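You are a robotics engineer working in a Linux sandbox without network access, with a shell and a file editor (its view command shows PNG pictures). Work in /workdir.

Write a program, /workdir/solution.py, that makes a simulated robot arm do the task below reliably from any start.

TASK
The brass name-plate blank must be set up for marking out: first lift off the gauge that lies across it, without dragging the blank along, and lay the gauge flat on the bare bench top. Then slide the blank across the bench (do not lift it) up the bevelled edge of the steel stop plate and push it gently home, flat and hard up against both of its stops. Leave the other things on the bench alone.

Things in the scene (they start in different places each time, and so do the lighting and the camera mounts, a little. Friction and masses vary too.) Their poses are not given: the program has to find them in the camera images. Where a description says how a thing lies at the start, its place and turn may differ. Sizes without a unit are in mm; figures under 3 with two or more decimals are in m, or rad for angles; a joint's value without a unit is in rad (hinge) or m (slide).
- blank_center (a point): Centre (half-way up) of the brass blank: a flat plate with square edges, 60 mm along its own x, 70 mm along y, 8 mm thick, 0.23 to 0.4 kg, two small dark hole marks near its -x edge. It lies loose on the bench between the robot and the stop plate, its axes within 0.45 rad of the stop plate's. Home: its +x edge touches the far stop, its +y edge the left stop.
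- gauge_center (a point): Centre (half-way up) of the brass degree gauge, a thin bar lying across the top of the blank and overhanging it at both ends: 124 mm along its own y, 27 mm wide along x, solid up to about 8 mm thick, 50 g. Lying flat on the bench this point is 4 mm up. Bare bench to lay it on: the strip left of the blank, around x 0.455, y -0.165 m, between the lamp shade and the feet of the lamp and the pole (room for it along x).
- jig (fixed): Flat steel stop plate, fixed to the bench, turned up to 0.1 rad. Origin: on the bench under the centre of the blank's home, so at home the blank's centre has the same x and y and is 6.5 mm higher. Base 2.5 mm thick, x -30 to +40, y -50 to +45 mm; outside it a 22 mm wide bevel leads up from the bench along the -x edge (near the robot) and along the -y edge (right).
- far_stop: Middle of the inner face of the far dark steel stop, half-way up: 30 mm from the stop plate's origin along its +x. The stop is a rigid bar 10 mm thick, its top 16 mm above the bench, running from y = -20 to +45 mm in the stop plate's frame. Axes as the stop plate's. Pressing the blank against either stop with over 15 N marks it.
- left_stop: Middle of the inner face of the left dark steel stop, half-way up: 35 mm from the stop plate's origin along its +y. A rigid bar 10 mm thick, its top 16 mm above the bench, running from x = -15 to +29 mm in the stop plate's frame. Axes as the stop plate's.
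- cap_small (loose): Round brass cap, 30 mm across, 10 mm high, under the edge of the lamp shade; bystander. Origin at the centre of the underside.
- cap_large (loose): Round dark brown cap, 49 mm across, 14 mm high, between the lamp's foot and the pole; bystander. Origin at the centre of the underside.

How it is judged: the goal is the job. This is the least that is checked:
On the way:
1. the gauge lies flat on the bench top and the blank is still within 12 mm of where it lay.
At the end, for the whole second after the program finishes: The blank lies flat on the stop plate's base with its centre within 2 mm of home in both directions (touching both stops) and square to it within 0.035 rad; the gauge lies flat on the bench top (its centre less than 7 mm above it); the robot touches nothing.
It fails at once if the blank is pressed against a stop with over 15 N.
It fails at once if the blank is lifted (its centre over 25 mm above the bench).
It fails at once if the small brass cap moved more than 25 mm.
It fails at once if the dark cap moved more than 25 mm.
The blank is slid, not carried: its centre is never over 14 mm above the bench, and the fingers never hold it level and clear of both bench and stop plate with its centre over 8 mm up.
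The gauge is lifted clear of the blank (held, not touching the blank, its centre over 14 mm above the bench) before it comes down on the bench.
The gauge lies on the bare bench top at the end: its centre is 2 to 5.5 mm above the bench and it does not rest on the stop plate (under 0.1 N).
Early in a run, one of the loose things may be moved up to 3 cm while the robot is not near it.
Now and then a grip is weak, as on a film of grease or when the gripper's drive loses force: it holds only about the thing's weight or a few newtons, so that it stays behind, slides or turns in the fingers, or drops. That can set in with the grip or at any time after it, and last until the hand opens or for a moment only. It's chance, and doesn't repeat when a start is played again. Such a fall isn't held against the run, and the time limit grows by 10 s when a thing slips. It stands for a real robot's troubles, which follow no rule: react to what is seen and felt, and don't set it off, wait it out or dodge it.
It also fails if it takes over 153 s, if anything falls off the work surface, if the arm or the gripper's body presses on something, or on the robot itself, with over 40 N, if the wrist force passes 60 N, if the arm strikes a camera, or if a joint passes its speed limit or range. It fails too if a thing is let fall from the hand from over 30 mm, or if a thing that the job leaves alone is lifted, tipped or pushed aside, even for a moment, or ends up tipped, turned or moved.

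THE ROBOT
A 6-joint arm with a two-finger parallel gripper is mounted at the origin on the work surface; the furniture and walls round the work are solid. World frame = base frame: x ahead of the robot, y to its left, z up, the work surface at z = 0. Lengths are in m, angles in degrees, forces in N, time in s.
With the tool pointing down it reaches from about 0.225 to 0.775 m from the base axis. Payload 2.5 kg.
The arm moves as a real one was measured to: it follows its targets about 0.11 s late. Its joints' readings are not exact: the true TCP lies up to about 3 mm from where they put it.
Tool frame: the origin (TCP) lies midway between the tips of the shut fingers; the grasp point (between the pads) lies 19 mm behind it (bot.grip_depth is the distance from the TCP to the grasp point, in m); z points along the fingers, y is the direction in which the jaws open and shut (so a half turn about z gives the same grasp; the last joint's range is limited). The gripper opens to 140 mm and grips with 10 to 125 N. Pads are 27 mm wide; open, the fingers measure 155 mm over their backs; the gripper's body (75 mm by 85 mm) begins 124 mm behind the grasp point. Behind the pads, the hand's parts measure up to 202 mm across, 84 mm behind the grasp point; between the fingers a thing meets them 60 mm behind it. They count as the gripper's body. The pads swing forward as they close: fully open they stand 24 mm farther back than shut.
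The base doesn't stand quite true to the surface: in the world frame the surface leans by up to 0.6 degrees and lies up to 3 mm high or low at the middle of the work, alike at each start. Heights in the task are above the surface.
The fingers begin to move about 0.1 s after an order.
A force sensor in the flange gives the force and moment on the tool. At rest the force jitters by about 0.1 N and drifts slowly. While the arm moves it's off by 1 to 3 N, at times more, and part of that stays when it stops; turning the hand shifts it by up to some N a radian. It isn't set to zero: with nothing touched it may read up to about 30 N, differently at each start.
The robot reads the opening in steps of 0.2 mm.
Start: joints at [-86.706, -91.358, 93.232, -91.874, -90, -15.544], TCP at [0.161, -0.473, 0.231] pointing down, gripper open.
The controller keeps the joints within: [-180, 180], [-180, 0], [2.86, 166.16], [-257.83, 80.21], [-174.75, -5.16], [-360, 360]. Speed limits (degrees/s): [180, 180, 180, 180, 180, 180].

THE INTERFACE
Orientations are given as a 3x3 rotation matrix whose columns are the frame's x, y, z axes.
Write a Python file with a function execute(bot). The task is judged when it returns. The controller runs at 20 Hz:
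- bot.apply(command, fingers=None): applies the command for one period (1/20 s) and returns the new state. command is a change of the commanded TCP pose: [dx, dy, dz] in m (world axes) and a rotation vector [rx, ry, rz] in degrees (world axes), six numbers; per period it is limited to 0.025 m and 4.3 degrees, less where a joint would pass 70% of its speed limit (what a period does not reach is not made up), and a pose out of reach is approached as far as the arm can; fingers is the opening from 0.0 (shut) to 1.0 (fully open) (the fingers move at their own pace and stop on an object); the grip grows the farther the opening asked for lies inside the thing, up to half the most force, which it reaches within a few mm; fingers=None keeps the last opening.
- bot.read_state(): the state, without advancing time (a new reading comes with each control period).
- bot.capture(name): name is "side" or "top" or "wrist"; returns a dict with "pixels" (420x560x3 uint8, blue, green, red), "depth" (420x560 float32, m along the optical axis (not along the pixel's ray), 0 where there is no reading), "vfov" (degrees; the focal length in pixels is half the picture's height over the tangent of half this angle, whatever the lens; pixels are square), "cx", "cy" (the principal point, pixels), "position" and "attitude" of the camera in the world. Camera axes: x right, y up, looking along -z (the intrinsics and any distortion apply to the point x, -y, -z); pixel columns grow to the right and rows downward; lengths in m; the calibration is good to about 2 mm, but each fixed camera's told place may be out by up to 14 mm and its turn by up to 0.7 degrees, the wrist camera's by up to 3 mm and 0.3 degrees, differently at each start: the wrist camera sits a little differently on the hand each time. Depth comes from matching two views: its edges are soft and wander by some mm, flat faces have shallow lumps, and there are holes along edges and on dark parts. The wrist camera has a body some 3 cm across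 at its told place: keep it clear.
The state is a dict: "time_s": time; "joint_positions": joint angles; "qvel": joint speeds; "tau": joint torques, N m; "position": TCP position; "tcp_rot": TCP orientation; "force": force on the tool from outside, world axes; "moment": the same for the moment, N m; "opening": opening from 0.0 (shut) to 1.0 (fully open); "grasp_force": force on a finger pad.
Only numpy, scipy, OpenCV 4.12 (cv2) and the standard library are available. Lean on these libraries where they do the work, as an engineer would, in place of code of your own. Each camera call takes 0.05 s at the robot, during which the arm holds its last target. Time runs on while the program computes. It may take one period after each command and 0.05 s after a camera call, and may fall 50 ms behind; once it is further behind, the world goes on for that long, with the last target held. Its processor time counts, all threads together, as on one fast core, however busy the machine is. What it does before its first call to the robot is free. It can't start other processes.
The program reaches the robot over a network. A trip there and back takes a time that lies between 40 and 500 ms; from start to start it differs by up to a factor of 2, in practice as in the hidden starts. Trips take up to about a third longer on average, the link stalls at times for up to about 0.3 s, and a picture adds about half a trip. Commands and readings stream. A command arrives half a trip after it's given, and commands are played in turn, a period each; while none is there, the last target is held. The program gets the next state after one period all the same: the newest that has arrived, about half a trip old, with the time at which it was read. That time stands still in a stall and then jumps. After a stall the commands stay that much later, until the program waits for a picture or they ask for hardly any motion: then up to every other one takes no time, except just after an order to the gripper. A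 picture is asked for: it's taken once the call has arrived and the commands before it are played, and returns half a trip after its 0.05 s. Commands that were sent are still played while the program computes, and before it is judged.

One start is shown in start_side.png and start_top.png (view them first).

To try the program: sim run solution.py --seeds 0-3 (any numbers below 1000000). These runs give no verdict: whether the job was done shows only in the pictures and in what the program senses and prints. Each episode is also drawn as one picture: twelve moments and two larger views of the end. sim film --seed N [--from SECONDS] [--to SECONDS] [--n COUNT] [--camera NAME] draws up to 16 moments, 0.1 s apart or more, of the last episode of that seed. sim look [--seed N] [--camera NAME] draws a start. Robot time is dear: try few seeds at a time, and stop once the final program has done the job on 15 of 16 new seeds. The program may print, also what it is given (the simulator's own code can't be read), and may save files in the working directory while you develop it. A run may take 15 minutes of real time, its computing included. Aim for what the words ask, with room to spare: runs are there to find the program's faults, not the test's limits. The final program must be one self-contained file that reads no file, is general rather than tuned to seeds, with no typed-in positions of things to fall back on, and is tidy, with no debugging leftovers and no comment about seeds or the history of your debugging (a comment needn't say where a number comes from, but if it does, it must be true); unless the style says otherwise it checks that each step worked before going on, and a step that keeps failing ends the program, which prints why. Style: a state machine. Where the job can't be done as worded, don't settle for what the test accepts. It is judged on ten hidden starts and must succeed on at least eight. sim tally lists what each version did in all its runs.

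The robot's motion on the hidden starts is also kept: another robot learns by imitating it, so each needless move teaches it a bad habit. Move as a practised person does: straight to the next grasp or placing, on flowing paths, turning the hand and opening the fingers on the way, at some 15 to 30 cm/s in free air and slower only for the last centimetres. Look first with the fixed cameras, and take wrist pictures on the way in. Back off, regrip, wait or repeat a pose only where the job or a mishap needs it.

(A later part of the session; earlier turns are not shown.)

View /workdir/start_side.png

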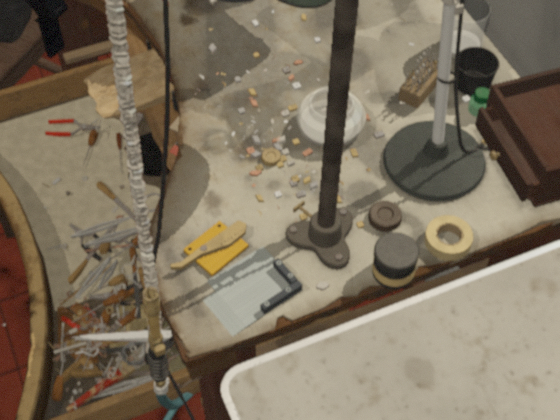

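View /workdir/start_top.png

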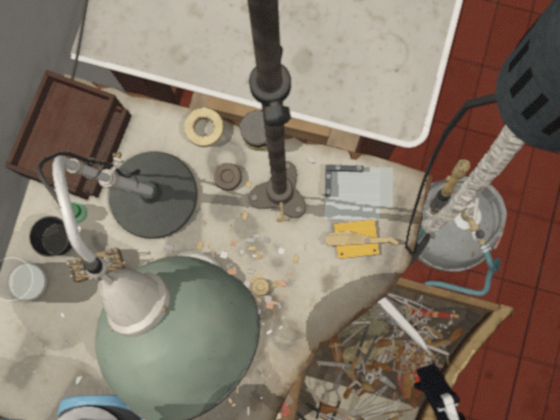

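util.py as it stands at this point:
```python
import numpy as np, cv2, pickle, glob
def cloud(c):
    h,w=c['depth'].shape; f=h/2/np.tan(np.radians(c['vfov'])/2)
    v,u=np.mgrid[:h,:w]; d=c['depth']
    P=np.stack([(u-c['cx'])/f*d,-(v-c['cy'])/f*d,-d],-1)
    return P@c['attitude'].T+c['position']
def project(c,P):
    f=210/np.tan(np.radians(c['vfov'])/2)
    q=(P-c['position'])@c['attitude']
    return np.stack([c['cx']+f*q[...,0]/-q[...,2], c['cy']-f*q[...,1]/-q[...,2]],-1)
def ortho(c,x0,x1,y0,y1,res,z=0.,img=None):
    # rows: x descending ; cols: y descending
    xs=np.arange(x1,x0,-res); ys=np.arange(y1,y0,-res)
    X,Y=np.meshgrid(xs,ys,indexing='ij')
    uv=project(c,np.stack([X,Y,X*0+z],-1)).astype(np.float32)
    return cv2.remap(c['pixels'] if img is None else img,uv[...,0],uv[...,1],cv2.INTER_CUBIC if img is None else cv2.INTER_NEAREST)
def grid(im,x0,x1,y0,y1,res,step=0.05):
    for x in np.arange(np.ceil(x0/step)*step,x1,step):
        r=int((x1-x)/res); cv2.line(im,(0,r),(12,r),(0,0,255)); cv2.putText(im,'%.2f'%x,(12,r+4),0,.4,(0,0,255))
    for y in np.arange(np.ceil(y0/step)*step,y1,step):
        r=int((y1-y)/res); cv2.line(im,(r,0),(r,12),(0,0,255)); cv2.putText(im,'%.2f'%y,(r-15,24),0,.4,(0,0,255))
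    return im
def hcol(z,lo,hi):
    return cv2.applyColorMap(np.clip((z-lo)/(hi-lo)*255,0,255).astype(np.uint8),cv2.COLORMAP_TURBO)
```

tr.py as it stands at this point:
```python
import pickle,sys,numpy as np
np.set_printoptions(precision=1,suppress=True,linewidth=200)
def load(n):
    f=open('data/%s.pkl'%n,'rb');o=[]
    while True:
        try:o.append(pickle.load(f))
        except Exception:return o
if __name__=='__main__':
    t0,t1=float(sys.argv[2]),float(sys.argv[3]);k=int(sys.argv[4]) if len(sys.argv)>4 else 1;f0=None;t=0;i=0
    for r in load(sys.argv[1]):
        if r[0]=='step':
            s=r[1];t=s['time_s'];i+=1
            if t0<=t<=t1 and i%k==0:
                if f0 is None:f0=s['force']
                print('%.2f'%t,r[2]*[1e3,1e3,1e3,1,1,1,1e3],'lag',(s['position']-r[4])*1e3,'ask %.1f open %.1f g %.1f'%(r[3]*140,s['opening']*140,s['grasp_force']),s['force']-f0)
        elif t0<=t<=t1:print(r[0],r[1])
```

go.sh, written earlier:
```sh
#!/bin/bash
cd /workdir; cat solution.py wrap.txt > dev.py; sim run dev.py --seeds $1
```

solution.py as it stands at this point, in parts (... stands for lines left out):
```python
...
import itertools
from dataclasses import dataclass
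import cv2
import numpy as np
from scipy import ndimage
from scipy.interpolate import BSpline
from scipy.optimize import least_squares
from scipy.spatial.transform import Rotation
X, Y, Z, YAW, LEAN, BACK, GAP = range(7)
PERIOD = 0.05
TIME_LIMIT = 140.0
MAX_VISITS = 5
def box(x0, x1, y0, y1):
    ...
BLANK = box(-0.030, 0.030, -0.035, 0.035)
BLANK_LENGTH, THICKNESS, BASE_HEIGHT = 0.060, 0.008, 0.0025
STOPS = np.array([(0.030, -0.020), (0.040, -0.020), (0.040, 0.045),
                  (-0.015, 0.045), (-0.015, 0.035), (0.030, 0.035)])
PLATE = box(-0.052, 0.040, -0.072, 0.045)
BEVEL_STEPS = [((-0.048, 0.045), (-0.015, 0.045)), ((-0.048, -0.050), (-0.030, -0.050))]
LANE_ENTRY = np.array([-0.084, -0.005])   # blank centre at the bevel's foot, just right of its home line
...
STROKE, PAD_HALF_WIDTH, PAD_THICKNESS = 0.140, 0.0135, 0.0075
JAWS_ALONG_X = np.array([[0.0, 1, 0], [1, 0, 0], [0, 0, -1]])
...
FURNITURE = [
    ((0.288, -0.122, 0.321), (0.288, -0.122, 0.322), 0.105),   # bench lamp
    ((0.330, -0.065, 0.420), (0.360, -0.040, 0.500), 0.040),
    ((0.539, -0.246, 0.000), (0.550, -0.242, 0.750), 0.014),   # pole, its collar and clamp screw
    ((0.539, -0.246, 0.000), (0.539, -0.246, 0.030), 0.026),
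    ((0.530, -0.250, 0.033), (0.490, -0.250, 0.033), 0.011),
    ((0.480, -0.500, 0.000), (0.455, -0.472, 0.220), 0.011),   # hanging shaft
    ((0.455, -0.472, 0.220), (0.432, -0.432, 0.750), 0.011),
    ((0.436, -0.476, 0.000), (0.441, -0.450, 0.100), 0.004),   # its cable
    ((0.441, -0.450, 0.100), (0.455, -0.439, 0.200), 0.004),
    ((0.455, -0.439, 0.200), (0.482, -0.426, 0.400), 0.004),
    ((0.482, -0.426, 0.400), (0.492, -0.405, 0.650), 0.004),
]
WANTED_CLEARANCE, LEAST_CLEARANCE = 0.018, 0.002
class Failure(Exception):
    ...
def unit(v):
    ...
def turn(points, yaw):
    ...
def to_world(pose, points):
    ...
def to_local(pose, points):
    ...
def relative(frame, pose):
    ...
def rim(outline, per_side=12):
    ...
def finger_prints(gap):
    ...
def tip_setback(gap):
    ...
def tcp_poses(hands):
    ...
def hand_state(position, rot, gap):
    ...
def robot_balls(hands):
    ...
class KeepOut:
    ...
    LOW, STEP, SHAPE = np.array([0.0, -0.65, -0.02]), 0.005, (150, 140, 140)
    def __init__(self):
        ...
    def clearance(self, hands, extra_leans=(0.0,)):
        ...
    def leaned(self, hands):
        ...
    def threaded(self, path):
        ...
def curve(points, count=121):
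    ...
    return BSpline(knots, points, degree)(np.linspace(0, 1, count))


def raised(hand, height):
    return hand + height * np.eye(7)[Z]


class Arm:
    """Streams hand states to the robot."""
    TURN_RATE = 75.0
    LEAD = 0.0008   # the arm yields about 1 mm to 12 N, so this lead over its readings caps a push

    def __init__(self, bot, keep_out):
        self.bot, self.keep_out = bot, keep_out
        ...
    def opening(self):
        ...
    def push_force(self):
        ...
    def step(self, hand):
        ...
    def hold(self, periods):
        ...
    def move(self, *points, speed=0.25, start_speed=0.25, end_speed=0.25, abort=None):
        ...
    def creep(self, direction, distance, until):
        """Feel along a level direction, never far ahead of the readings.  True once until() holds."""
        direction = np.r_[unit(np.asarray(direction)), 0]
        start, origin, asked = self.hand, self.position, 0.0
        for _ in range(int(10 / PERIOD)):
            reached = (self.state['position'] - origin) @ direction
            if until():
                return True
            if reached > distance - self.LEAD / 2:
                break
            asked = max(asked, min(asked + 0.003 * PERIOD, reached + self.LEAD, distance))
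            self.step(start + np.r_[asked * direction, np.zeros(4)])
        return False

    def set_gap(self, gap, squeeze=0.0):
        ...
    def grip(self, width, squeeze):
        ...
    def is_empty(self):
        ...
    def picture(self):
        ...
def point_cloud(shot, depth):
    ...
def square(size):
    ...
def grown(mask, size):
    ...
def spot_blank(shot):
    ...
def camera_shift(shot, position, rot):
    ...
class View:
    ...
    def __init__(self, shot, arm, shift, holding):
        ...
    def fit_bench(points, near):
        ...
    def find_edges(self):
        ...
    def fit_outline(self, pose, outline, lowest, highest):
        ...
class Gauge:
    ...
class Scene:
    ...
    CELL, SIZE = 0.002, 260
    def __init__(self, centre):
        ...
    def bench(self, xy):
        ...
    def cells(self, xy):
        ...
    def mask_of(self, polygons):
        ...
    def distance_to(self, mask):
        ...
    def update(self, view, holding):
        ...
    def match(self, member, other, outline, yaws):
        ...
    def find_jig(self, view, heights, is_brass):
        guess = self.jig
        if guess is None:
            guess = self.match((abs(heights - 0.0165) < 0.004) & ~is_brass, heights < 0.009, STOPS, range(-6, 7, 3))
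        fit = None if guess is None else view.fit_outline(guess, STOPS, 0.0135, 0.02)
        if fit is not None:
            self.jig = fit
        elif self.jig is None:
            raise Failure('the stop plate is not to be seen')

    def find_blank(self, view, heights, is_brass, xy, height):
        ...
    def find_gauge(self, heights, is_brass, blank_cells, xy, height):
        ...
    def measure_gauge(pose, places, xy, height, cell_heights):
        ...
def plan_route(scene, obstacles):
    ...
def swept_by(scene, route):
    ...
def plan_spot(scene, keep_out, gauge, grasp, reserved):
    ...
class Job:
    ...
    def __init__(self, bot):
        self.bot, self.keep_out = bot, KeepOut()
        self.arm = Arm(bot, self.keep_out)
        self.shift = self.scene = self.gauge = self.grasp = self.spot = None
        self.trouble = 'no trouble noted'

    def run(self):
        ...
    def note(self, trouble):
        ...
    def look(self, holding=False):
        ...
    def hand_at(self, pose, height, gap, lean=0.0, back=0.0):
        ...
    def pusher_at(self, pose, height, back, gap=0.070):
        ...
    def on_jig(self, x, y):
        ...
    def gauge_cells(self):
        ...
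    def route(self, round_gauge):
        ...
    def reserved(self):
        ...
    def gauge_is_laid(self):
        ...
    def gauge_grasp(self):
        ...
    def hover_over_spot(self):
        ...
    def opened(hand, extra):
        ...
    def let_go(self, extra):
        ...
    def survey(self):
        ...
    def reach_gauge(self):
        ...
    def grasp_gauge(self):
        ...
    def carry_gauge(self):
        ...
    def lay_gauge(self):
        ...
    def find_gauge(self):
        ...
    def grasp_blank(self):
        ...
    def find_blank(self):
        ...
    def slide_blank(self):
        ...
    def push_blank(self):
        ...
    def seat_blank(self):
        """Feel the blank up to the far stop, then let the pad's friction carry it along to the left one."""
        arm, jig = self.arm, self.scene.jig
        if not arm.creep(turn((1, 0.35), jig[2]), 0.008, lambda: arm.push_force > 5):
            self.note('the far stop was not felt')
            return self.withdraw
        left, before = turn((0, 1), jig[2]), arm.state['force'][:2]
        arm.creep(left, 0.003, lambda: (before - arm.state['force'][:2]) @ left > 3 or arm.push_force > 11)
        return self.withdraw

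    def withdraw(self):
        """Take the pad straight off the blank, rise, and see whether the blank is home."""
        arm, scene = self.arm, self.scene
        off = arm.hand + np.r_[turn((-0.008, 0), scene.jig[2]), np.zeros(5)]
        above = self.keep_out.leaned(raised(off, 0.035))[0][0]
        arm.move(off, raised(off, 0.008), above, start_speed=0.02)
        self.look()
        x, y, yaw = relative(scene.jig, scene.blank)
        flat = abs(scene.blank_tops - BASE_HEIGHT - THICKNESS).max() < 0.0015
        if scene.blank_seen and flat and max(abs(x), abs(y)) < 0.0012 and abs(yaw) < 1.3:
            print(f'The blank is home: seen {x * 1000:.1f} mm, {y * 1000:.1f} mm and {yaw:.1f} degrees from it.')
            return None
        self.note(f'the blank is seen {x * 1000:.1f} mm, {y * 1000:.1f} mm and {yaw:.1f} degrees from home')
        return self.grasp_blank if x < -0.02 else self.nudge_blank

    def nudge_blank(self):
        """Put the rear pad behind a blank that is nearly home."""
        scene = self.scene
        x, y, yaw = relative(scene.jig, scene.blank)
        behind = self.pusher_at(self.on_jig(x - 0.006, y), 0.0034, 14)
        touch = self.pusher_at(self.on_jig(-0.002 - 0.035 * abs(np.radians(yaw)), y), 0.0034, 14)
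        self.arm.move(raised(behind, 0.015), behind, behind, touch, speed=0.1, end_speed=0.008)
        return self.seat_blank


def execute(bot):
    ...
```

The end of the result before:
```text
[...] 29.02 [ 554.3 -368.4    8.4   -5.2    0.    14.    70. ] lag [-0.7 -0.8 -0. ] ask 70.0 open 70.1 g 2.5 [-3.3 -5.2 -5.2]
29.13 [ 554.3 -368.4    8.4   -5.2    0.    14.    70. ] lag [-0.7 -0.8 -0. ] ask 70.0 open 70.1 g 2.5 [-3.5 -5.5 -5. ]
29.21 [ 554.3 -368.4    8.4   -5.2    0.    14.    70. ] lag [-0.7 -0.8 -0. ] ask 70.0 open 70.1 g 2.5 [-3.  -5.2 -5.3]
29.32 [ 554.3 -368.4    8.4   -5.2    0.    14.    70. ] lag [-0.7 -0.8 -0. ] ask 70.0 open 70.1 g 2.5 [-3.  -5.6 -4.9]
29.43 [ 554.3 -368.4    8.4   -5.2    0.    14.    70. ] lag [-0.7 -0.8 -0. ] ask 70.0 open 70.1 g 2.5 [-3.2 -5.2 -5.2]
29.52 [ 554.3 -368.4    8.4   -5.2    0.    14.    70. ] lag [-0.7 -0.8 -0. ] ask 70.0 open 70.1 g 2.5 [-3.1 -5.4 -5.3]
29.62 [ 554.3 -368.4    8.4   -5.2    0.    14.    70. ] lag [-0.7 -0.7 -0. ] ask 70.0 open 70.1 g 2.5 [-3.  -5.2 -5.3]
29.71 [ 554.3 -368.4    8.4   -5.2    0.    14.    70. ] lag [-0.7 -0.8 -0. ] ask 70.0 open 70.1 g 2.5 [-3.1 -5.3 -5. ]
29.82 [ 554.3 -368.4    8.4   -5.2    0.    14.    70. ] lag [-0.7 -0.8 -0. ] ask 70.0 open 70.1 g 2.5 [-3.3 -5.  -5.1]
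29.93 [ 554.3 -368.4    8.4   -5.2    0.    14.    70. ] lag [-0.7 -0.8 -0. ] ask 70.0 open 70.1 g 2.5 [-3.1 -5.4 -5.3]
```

```bash
cd /workdir; cat > rp.py <<'E'
from solution import *
import solution,sys,types,pickle
from util import project
from tr import load
np.set_printoptions(precision=1,suppress=True,linewidth=200)
def replay(name):
    R=load(name);caps=[r for r in R if r[0]=='cap'];holds=[r[1] for r in R if r[0]=='holding']
    sc=Scene(spot_blank(caps[0][2]));sh=camera_shift(caps[1][2],caps[1][3],caps[1][4])
    for r,h in zip(caps[2:],holds):
        arm=types.SimpleNamespace(position=r[3],rot=r[4],hand=r[5]);v=View(r[2],arm,sh,h);sc.update(v,h)
        yield r[2],v,sc,h
def draw(c,v,sc,k=5,half=(70,60)):
    c=dict(c,position=v.eye);P=lambda xy,h:project(c,np.c_[xy,sc.bench(xy)+h])
    u0,v0=(P(((sc.blank[:2]+sc.jig[:2])/2)[None],0.01)[0]-half).astype(int).clip(0,[560-2*half[0],420-2*half[1]])
    a=cv2.applyColorMap(np.clip((v.height+.002)/.024*255,0,255).astype(np.uint8),cv2.COLORMAP_TURBO);a[~v.valid]=0;o=[]
    for im in(c['pixels'],a):
        im=cv2.resize(im[v0:v0+2*half[1],u0:u0+2*half[0]],None,fx=k,fy=k,interpolation=0)
        f=lambda uv:((uv-[u0,v0]+.5)*k).astype(np.int32)
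        cv2.polylines(im,[f(P(to_world(sc.jig,STOPS),0.016))],1,(0,0,255));cv2.polylines(im,[f(P(to_world(sc.blank,BLANK),sc.blank_tops.mean()))],1,(255,0,0));o.append(im)
    return np.hstack(o)
if __name__=='__main__':
    o=[];m=[1e3,1e3,1]
    for c,v,sc,h in replay(sys.argv[1]):
        o.append(draw(c,v,sc,5,(95,65)));print(sc.jig*m,relative(sc.jig,sc.blank)*m,sc.blank_seen)
    cv2.imwrite('a.png',np.vstack([o[int(i)] for i in sys.argv[2:]]))
E
python rp.py r296803 -2 -1
```

View /workdir/a.png

```text
[ 546.8 -369.9   -4.9] [-98.4  13.2  21. ] True
[ 548.3 -370.3   -6. ] [-98.6  10.8  22.1] True
[ 548.3 -370.3   -6. ] [-98.6  11.6  22.2] True
[ 548.  -370.1   -6.1] [-98.2  10.8  21.2] True
[ 549.  -370.7   -5.2] [-85.4  -3.8  -0.6] True
[ 547.9 -371.7   -6. ] [0.4 0.8 1.1] True
```

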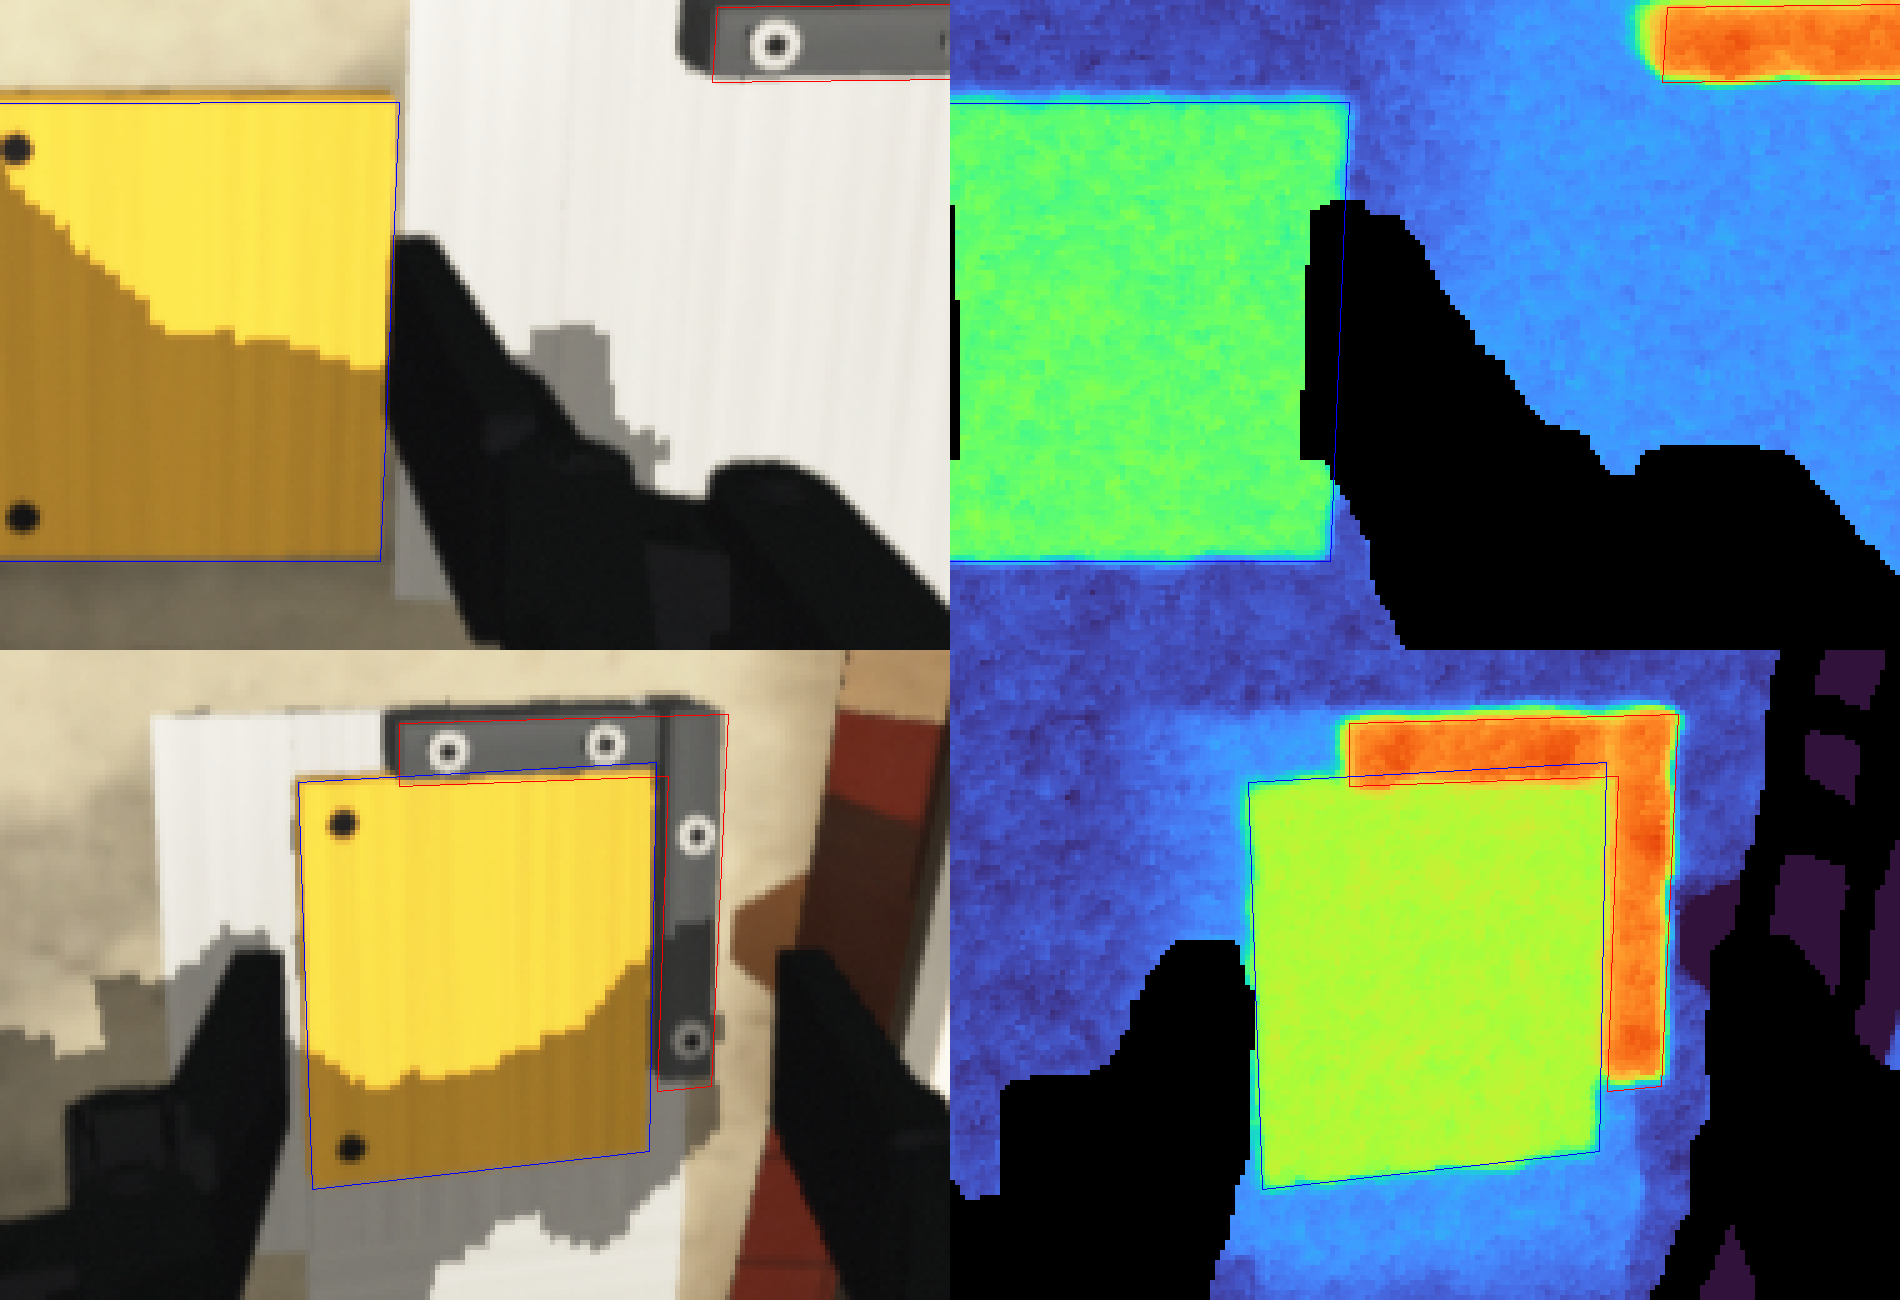

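```bash
cd /workdir; python - <<'E'
s=open('solution.py').read()
def rep(a,b):
    global s
    assert s.count(a)==1,a
    s=s.replace(a,b)
rep('''        if fit is not None:
            self.jig = fit
''','''        if fit is not None:
            self.jig = fit if self.jig is None else self.jig + (0.55, 0.55, 0.4) * (fit - self.jig)
''')
rep("LEAD = 0.0008   # the arm yields about 1 mm to 12 N, so this lead over its readings caps a push","LEAD = 0.0012   # arm and finger yield 1 mm to some 6.5 N, so this lead over the readings caps a push")
rep("for _ in range(int(10 / PERIOD)):","for _ in range(int(8 / PERIOD)):")
i=s.index("        arm, jig = self.arm, self.scene.jig\n        if not arm.creep");j=s.index("    def withdraw")
s=s[:i]+'''        arm, yaw = self.arm, self.scene.jig[2]
        if arm.creep(turn((1, 0.3), yaw), 0.008, lambda: arm.push_force > 3.5):
            arm.move(shifted(arm.hand, turn((0, self.side_gap + 0.0012), yaw)), speed=0.005)
        else:
            self.note('the far stop was not felt')
        return self.withdraw

'''+s[j:]
rep('''class Arm:''','''def shifted(hand, xy):
    return hand + np.r_[xy, np.zeros(5)]


class Arm:''')
rep("off = arm.hand + np.r_[turn((-0.008, 0), scene.jig[2]), np.zeros(5)]","off = shifted(arm.hand, turn((-0.008, 0), scene.jig[2]))")
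rep('''        direction = np.r_[unit(np.asarray(direction)), 0]
        start, origin, asked = self.hand, self.position, 0.0
''','''        direction, start, origin, asked = unit(direction), self.hand, self.position, 0.0
''')
rep("reached = (self.state['position'] - origin) @ direction","reached = (self.state['position'] - origin)[:2] @ direction")
rep("self.step(start + np.r_[asked * direction, np.zeros(4)])","self.step(shifted(start, asked * direction))")
rep("        self.trouble = 'no trouble noted'\n","        self.side_gap, self.trouble = 0.0, 'no trouble noted'\n")
rep("        behind = self.pusher_at(self.on_jig(x - 0.006, y)","        self.side_gap = max(-y - 0.0005, 0)\n        behind = self.pusher_at(self.on_jig(x - 0.006, y)")
rep("max(abs(x), abs(y)) < 0.0012 and abs(yaw) < 1.3","max(abs(x), abs(y)) < 0.0013 and abs(yaw) < 1.5")
open('solution.py','w').write(s)
E
./go.sh 2,5 || ./go.sh 2
```

```text
seed 2: ran (27.57 s, 0.72 s of it while the program computed)
  peaks (forces smoothed over 0.04 s; joint_speed as a share of its limit): {'wrist_N': 18.31, 'joint_speed': 0.41}
  printed:
      0.0 survey [ 161.5 -473.2  255.  -161.2   -0.     0.   139.9]
    log r279807
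          jig [ 505.  -400.1   -3.5] blank True [-101.5   99.4  -10.8] [8.5 8.4 8.7 8.8] gauge (array([ 414. , -281.7,  -35.3]), array([19.7, 16. , 16.7])) cpu 0.10
      3.6 reach_gauge [ 316.3 -375.1  120.   -65.    24.     0.    50. ]
          jig [ 505.6 -399.9   -3.7] blank True [-101.1   98.5  -11.6] [8.6 8.2 8.4 8.8] gauge (array([ 415.4, -281.1,  -35.3]), array([21.4, 16.1, 16.8])) cpu 0.09
      5.4 grasp_gauge [ 413.7 -282.2   59.8  -35.3   23.     0.    43.7]
      6.9 carry_gauge [ 415.4 -281.1   13.8  -35.3   23.     0.    21.4]
          jig [ 505.1 -399.7   -4.4] blank True [-102.4   97.4  -10.3] [8.1 8.2 8.3 8.2] gauge False cpu 0.08
      8.8 lay_gauge [ 335.4 -249.1   37.3  -45.    30.     0.    21.4]
          jig [ 505.4 -399.6   -4.3] blank True [-101.8   97.4  -10.3] [8.2 8.3 8.2 8.1] gauge None cpu 0.09
    11.8 s: the gauge is not seen lying flat and out of the way
     11.8 find_gauge [ 384.2 -278.8   73.9  -25.3   15.     0.    76. ]
          jig [ 505.4 -399.6   -4.3] blank True [-102.4   97.9  -10.2] [8.3 8.5 8.2 8. ] gauge (array([ 340.8, -246.5,  -43.7]), array([22.6,  8.1,  8.8])) cpu 0.09
     13.6 grasp_blank [ 344.8 -284.   103.8    0.    14.     0.    76. ]
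     15.4 slide_blank [ 410.7 -294.3    7.5  -14.5   15.    -0.    60. ]
          jig [ 505.8 -399.6   -4.3] blank True [-84.4  -2.7  -0.1] [8.5 8.5 8.1 8.1] gauge (array([ 322. , -262. ,  -48.7]), array([17.3,  8.3,  9. ])) cpu 0.10
     17.8 push_blank [ 421.3 -398.3    8.5   -4.3   -5.     0.    60. ]
     20.6 seat_blank [ 507.4 -397.7    9.1   -4.3   -5.    14.    70. ]
     24.2 withdraw [ 511.6 -395.6    9.1   -4.3   -5.    14.    70. ]
          jig [ 505.9 -399.7   -4.2] blank True [-0.4  0.  -0. ] [10.6 10.5 10.6 10.7] gauge None cpu 0.09
    The blank is home: seen -0.4 mm, 0.0 mm and -0.0 degrees from it.
seed 5: ran (5.57 s, 0.1 s of it while the program computed)
  peaks (forces smoothed over 0.04 s; joint_speed as a share of its limit): {'wrist_N': 0.86, 'joint_speed': 0.42}
  printed:
      0.0 survey [ 161.5 -473.2  255.1 -161.2    0.     0.   139.9]
    log r267360
          jig [ 550.3 -362.2   -4.8] blank True [-99.3 -70.9 -16. ] [9.1 8.3 8.2 9. ] gauge (array([ 450.9, -403. ,  -37.6]), array([21.8, 16.3, 16.7])) cpu 0.10
      3.9 reach_gauge [ 319. -455.  120.  -65.   24.    0.   50.]
    Stopped: there is no way past the lamp, the pole and the hanging shaft
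seed 2 drawn, picture: /workdir/pics/film_12_2.png
seed 5 drawn, picture: /workdir/pics/film_12_5.png
2 run
```

```bash
cd /workdir; python tr.py r279807 6.3 24.5 4 | cut -c1-150; cat > pics.py <<'E'
import sys,cv2,numpy as np
from tr import load
ims=[r[2]['pixels'] for r in load(sys.argv[1]) if r[0]=='cap'][2:]
while len(ims)%3:ims.append(ims[0]*0)
cv2.imwrite('a.png',np.vstack([np.hstack(ims[i:i+3]) for i in range(0,len(ims),3)]))
E
python pics.py r279807
```

View /workdir/a.png

```text
6.42 [ 415.4 -281.1   13.8  -35.3   23.     0.    21.4] lag [-0.3 -0.2 17.5] ask 18.4 open 38.3 g 0.0 [0. 0. 0.]
6.62 [ 415.4 -281.1   13.8  -35.3   23.     0.    21.4] lag [-0.1  0.   2.8] ask 18.4 open 37.5 g 0.0 [-0.3  0.1  0.2]
6.83 [ 415.4 -281.1   13.8  -35.3   23.     0.    21.4] lag [-0.   0.   0.1] ask 18.4 open 35.2 g 0.0 [0.3 0.1 0.5]
state carry_gauge
7.03 [ 415.4 -281.1   13.9  -35.3   23.     0.    21.4] lag [ 0.1 -0.   0. ] ask 18.4 open 19.4 g 23.7 [-0.3  0.7  2.6]
7.19 [ 415.3 -281.1   21.6  -35.3   23.     0.    21.4] lag [ 0.2 -0.1 -7.6] ask 18.4 open 19.4 g 23.7 [0.2 0.5 2.8]
7.43 [ 401.8 -275.7   37.2  -36.9   24.2    0.    21.4] lag [ 13.6  -5.4 -23.4] ask 18.4 open 19.4 g 23.6 [-0.1  0.5  2.7]
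7.63 [ 365.4 -261.1   38.6  -41.4   27.4    0.    21.4] lag [ 49.9 -19.9 -23.4] ask 18.4 open 19.4 g 23.2 [-0.2  0.  -1.4]
7.78 [ 338.  -250.2   37.4  -44.7   29.8    0.    21.4] lag [ 76.  -30.4 -13. ] ask 18.4 open 19.4 g 23.2 [-0.1  0.3 -0.7]
holding True
8.03 [ 335.4 -249.1   37.3  -45.    30.     0.    21.4] lag [ 50.6 -20.5   0.2] ask 18.4 open 19.4 g 23.2 [0.4 0.7 0.2]
cap wrist
state lay_gauge
9.03 [ 335.4 -249.1   35.   -45.    30.     0.    21.4] lag [-0.   0.   2.3] ask 18.4 open 19.4 g 23.2 [ 0.4 -0.3 -0.6]
9.25 [ 335.4 -249.1   21.4  -45.    30.     0.    21.4] lag [-0.   0.  15.9] ask 18.4 open 19.4 g 23.2 [ 0.9 -0.5 -0.3]
9.46 [ 335.4 -249.1    8.6  -45.    30.     0.    21.4] lag [-0.  -0.  28.1] ask 18.4 open 19.4 g 23.2 [ 0.7 -0.3  0.9]
9.62 [ 335.4 -249.1    4.5  -45.    30.     0.    21.4] lag [ 0.  -0.1 26.6] ask 18.4 open 19.4 g 23.2 [-0.1  0.2  0.6]
9.87 [ 335.2 -249.3    4.9  -45.    30.    -0.    33.4] lag [-0.   0.   9.2] ask 33.4 open 19.4 g 23.2 [ 0.2  0.3 -0.5]
10.06 [ 335.2 -249.3    5.9  -45.    30.     0.    33.4] lag [0.  0.  1.1] ask 33.4 open 19.3 g 22.4 [0.4 0.3 1.7]
10.25 [ 335.7 -249.6   24.4  -44.8   29.8    0.    33.9] lag [ -0.5   0.3 -19.2] ask 34.9 open 19.3 g 22.5 [-0.3  0.2  4. ]
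10.46 [ 346.5 -256.1   49.7  -40.5   26.5    0.    43.3] lag [-11.5   6.6 -43.4] ask 47.3 open 33.4 g 0.0 [ 0.3 -0.2  0.1]
10.65 [ 366.1 -267.9   63.4  -32.6   20.5    0.    60.3] lag [-31.4  18.1 -49.8] ask 64.8 open 33.4 g 0.0 [ 0.8  0.6 -0.8]
10.85 [ 382.4 -277.7   72.9  -26.    15.5    0.    74.5] lag [-45.3  25.8 -33.3] ask 75.6 open 35.7 g 0.0 [-1.4 -0.2  0.3]
holding False
11.07 [ 384.2 -278.8   73.9  -25.3   15.     0.    76. ] lag [-31.4  17.6 -13.8] ask 76.0 open 50.5 g 0.0 [-1.  -0.1  1.2]
cap wrist
state find_gauge
12.10 [ 384.2 -278.8   73.9  -25.3   15.    -0.    76. ] lag [-0. -0. -0.] ask 76.0 open 76.0 g 0.0 [-0.1  0.1 -0.2]
12.24 [ 382.3 -279.    80.   -24.1   15.     0.    76. ] lag [ 1.9  0.2 -6.1] ask 76.0 open 76.0 g 0.0 [-0.3  0.1 -0.2]
12.46 [ 364.8 -281.3  100.   -12.9   14.5    0.    76. ] lag [ 19.7   2.5 -25.9] ask 76.0 open 76.0 g 0.0 [ 0.2  0.1 -0.4]
12.67 [ 346.9 -283.7  103.7   -1.4   14.1    0.    76. ] lag [ 37.6   4.9 -29. ] ask 76.0 open 76.0 g 0.0 [-0.6 -0.3 -0.5]
holding False
12.88 [ 344.8 -284.   103.8    0.    14.     0.    76. ] lag [ 32.1   4.2 -14.7] ask 76.0 open 76.0 g 0.0 [-0.8  1.6  0.4]
cap wrist
state grasp_blank
13.93 [ 350.4 -284.9   99.5   -1.2   14.1    0.    75.7] lag [-5.7  0.9  4.3] ask 75.3 open 76.0 g 0.0 [-0.6 -0.3 -0.1]
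14.12 [ 383.3 -290.2   72.4   -8.5   14.6    0.    73.7] lag [-38.7   6.3  30.8] ask 73.1 open 76.0 g 0.0 [-1.  -0.9 -0.4]
14.30 [ 408.5 -294.4   37.8  -14.    15.     0.    72.1] lag [-63.1  10.3  64.5] ask 72.0 open 76.0 g 0.0 [-1.3  0.4  0.8]
14.53 [ 410.6 -294.7   15.3  -14.5   15.     0.    72. ] lag [-42.8   6.7  69.9] ask 72.0 open 74.4 g 0.0 [-2.7 -0.1  0.1]
14.71 [ 410.6 -294.7    9.3  -14.5   15.     0.    72. ] lag [-13.    1.9  46.4] ask 72.0 open 72.7 g 0.0 [ 0.3  0.6 -0.3]
14.92 [ 410.7 -294.3    7.5  -14.5   15.    -0.    60. ] lag [-0.7  0.2 15.2] ask 58.3 open 72.0 g 0.0 [-1.5 -0.  -0.3]
15.08 [ 410.7 -294.3    7.5  -14.5   15.    -0.    60. ] lag [-0.1  0.1  3.1] ask 58.3 open 72.0 g 0.0 [-1.4  0.6 -0.2]
15.33 [ 410.7 -294.3    7.5  -14.5   15.    -0.    60. ] lag [-0.  0.  0.] ask 58.3 open 69.7 g 0.0 [-1.2  0.3  0.3]
state slide_blank
15.49 [ 410.7 -294.4    7.5  -14.5   15.     0.    60. ] lag [0.1 0.  0.2] ask 58.3 open 58.8 g 13.0 [-1.3  0.6  4.8]
15.72 [ 411.5 -301.6    7.6  -13.8   13.6    0.    60. ] lag [-0.6  7.3  0.5] ask 58.3 open 58.8 g 13.0 [-1.2  0.4  4.6]
15.93 [ 413.2 -318.6    7.8  -12.1   10.3    0.    60. ] lag [-2.3 24.5  1.1] ask 58.3 open 58.8 g 13.0 [-1.5  0.5  4.9]
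16.07 [ 415.  -336.4    7.9  -10.4    6.9    0.    60. ] lag [-3.9 41.1  1.7] ask 58.3 open 58.8 g 13.1 [-1.3  2.3  5.3]
16.32 [ 416.8 -354.1    8.1   -8.6    3.5    0.    60. ] lag [-4.  43.6  2. ] ask 58.3 open 58.8 g 13.9 [-1.   3.4 10.1]
16.50 [ 418.6 -371.8    8.2   -6.9    0.1    0.    60. ] lag [-4.2 46.5  2.3] ask 58.3 open 58.8 g 15.0 [-0.4  3.2 12. ]
16.71 [ 420.4 -389.     8.4   -5.2   -3.2    0.    60. ] lag [-3.9 45.2  0.9] ask 58.3 open 58.8 g 16.5 [-1.6  3.9 14.4]
16.79 [ 421.3 -397.9    8.5   -4.3   -4.9    0.    60. ] lag [-4.1 46.7  0.3] ask 58.3 open 58.8 g 17.1 [-1.5  3.9 16.3]
holding False
cap wrist
state push_blank
17.96 [ 421.3 -398.2    9.3   -4.3   -5.    -0.    66. ] lag [ 0.2 -0.   0.3] ask 66.0 open 58.8 g 17.3 [-0.9  1.7  3.2]
18.18 [ 421.3 -398.2    9.3   -4.3   -5.    -0.    66. ] lag [0.2 0.  0.2] ask 66.0 open 58.8 g 17.3 [-0.9  1.8  3.3]
18.39 [ 422.9 -397.8    9.    -4.3   -5.     0.1   66.6] lag [-1.4 -0.4  0.5] ask 67.0 open 58.8 g 17.3 [-0.9  2.1  3.2]
18.59 [ 430.7 -397.5    8.4   -4.3   -5.3    0.8   68.2] lag [-9.4 -0.7  0.6] ask 68.6 open 66.1 g 0.0 [-0.8  0.4 -0.8]
18.76 [ 440.5 -398.7    8.1   -4.3   -5.6    2.    69.3] lag [-19.1   0.6  -0. ] ask 69.4 open 66.1 g 0.0 [-1.4  0.6 -0.8]
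18.96 [ 450.2 -399.9    7.9   -4.3   -5.9    3.8   69.8] lag [-25.6   2.4  -1.5] ask 69.9 open 67.2 g 0.0 [-1.3  1.2 -0.4]
19.17 [ 459.8 -400.7    7.7   -4.3   -6.     6.2   70. ] lag [-26.5   2.9  -3.1] ask 70.0 open 68.7 g 0.6 [-2.7  0.8  0.3]
19.38 [ 469.4 -401.     7.7   -4.3   -5.9    8.8   70. ] lag [-27.8   2.1  -4.4] ask 70.0 open 69.4 g 0.4 [-1.4  0.1 -0.5]
19.59 [ 479.  -400.6    7.8   -4.3   -5.5   11.5   70. ] lag [-30.1   0.7  -5.5] ask 70.0 open 69.7 g 0.4 [-3.1  0.  -0.4]
19.77 [ 488.7 -399.7    8.2   -4.3   -5.2   13.2   70. ] lag [-31.   -0.8  -5.8] ask 70.0 open 70.1 g 0.3 [-1.1  0.2 -1. ]
19.98 [ 498.2 -398.7    8.6   -4.3   -5.    13.8   70. ] lag [-30.8  -2.2  -4.9] ask 70.0 open 70.1 g 0.3 [-1.8  0.1 -1.7]
20.16 [ 504.5 -398.1    9.    -4.3   -5.    14.    70. ] lag [-28.1  -2.7  -3.5] ask 70.0 open 70.1 g 0.3 [-2.5  0.2 -1.2]
20.38 [ 506.8 -397.8    9.1   -4.3   -5.    14.    70. ] lag [-19.8  -2.1  -1.8] ask 70.0 open 70.1 g 0.4 [-2.1  0.1 -1. ]
20.58 [ 507.4 -397.7    9.1   -4.3   -5.    14.    70. ] lag [-10.3  -1.2  -0.8] ask 70.0 open 70.1 g 0.2 [-1.7  0.  -1.9]
state seat_blank
20.77 [ 507.4 -397.7    9.1   -4.3   -5.    14.    70. ] lag [-4.1 -0.5 -0.3] ask 70.0 open 70.1 g 0.3 [-1.7 -0.2 -1.1]
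20.99 [ 507.4 -397.7    9.1   -4.3   -5.    14.    70. ] lag [-0.8 -0.2 -0.1] ask 70.0 open 70.1 g 0.3 [-2.3 -0.2 -1.5]
21.19 [ 507.8 -397.6    9.1   -4.3   -5.    14.    70. ] lag [-0.6 -0.2 -0. ] ask 70.0 open 70.1 g 0.3 [-2.   0.2 -1.5]
21.38 [ 508.4 -397.5    9.1   -4.3   -5.    14.    70. ] lag [-1.1 -0.3 -0. ] ask 70.0 open 70.1 g 0.3 [-2.   0.6 -1.5]
21.59 [ 508.4 -397.5    9.1   -4.3   -5.    14.    70. ] lag [-1.  -0.3 -0. ] ask 70.0 open 70.1 g 0.3 [-2.2 -0.1 -1.2]
21.77 [ 508.6 -397.5    9.1   -4.3   -5.    14.    70. ] lag [-0.7 -0.2  0. ] ask 70.0 open 70.1 g 0.3 [-2.2 -0.1 -1. ]
21.96 [ 509.2 -397.3    9.1   -4.3   -5.    14.    70. ] lag [-1.  -0.3 -0. ] ask 70.0 open 70.1 g 0.3 [-1.9 -0.6 -1.1]
22.19 [ 509.5 -397.3    9.1   -4.3   -5.    14.    70. ] lag [-1.  -0.3  0. ] ask 70.0 open 70.1 g 0.3 [-2.2 -0.3 -1.1]
22.38 [ 509.7 -397.2    9.1   -4.3   -5.    14.    70. ] lag [-1.  -0.3 -0. ] ask 70.0 open 70.1 g 0.4 [-2.2 -0.9 -1. ]
22.58 [ 510.1 -397.1    9.1   -4.3   -5.    14.    70. ] lag [-0.9 -0.4 -0. ] ask 70.0 open 70.1 g 0.6 [-2.6 -1.5 -1. ]
22.78 [ 510.4 -397.1    9.1   -4.3   -5.    14.    70. ] lag [-1.  -0.4 -0. ] ask 70.0 open 70.1 g 0.7 [-3.4 -1.8 -0.8]
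22.98 [ 510.6 -397.     9.1   -4.3   -5.    14.    70. ] lag [-0.9 -0.4 -0. ] ask 70.0 open 70.1 g 0.7 [-3.  -1.4 -1. ]
23.19 [ 511.  -396.9    9.1   -4.3   -5.    14.    70. ] lag [-0.9 -0.4  0. ] ask 70.0 open 70.1 g 0.8 [-3.4 -2.  -0.6]
23.38 [ 511.2 -396.9    9.1   -4.3   -5.    14.    70. ] lag [-1.  -0.5  0. ] ask 70.0 open 70.1 g 1.0 [-3.9 -2.1 -0.6]
23.58 [ 511.3 -396.9    9.1   -4.3   -5.    14.    70. ] lag [-1.  -0.6 -0. ] ask 70.0 open 70.1 g 1.4 [-4.7 -3.1 -0.4]
23.77 [ 511.5 -396.8    9.1   -4.3   -5.    14.    70. ] lag [-1.  -0.7 -0. ] ask 70.0 open 70.1 g 2.0 [-6.3 -3.1  0.2]
23.97 [ 511.5 -396.5    9.1   -4.3   -5.    14.    70. ] lag [-0.9 -1.  -0. ] ask 70.0 open 70.1 g 2.3 [-6.8 -3.3  0.1]
24.18 [ 511.6 -395.8    9.1   -4.3   -5.    14.    70. ] lag [-0.9 -1.8 -0. ] ask 70.0 open 70.1 g 2.8 [-7.4 -3.1  1.1]
state withdraw
24.39 [ 511.6 -395.6    9.1   -4.3   -5.    14.    70. ] lag [-0.8 -1.9 -0. ] ask 70.0 open 70.1 g 2.8 [-7.5 -4.5  0.3]
```

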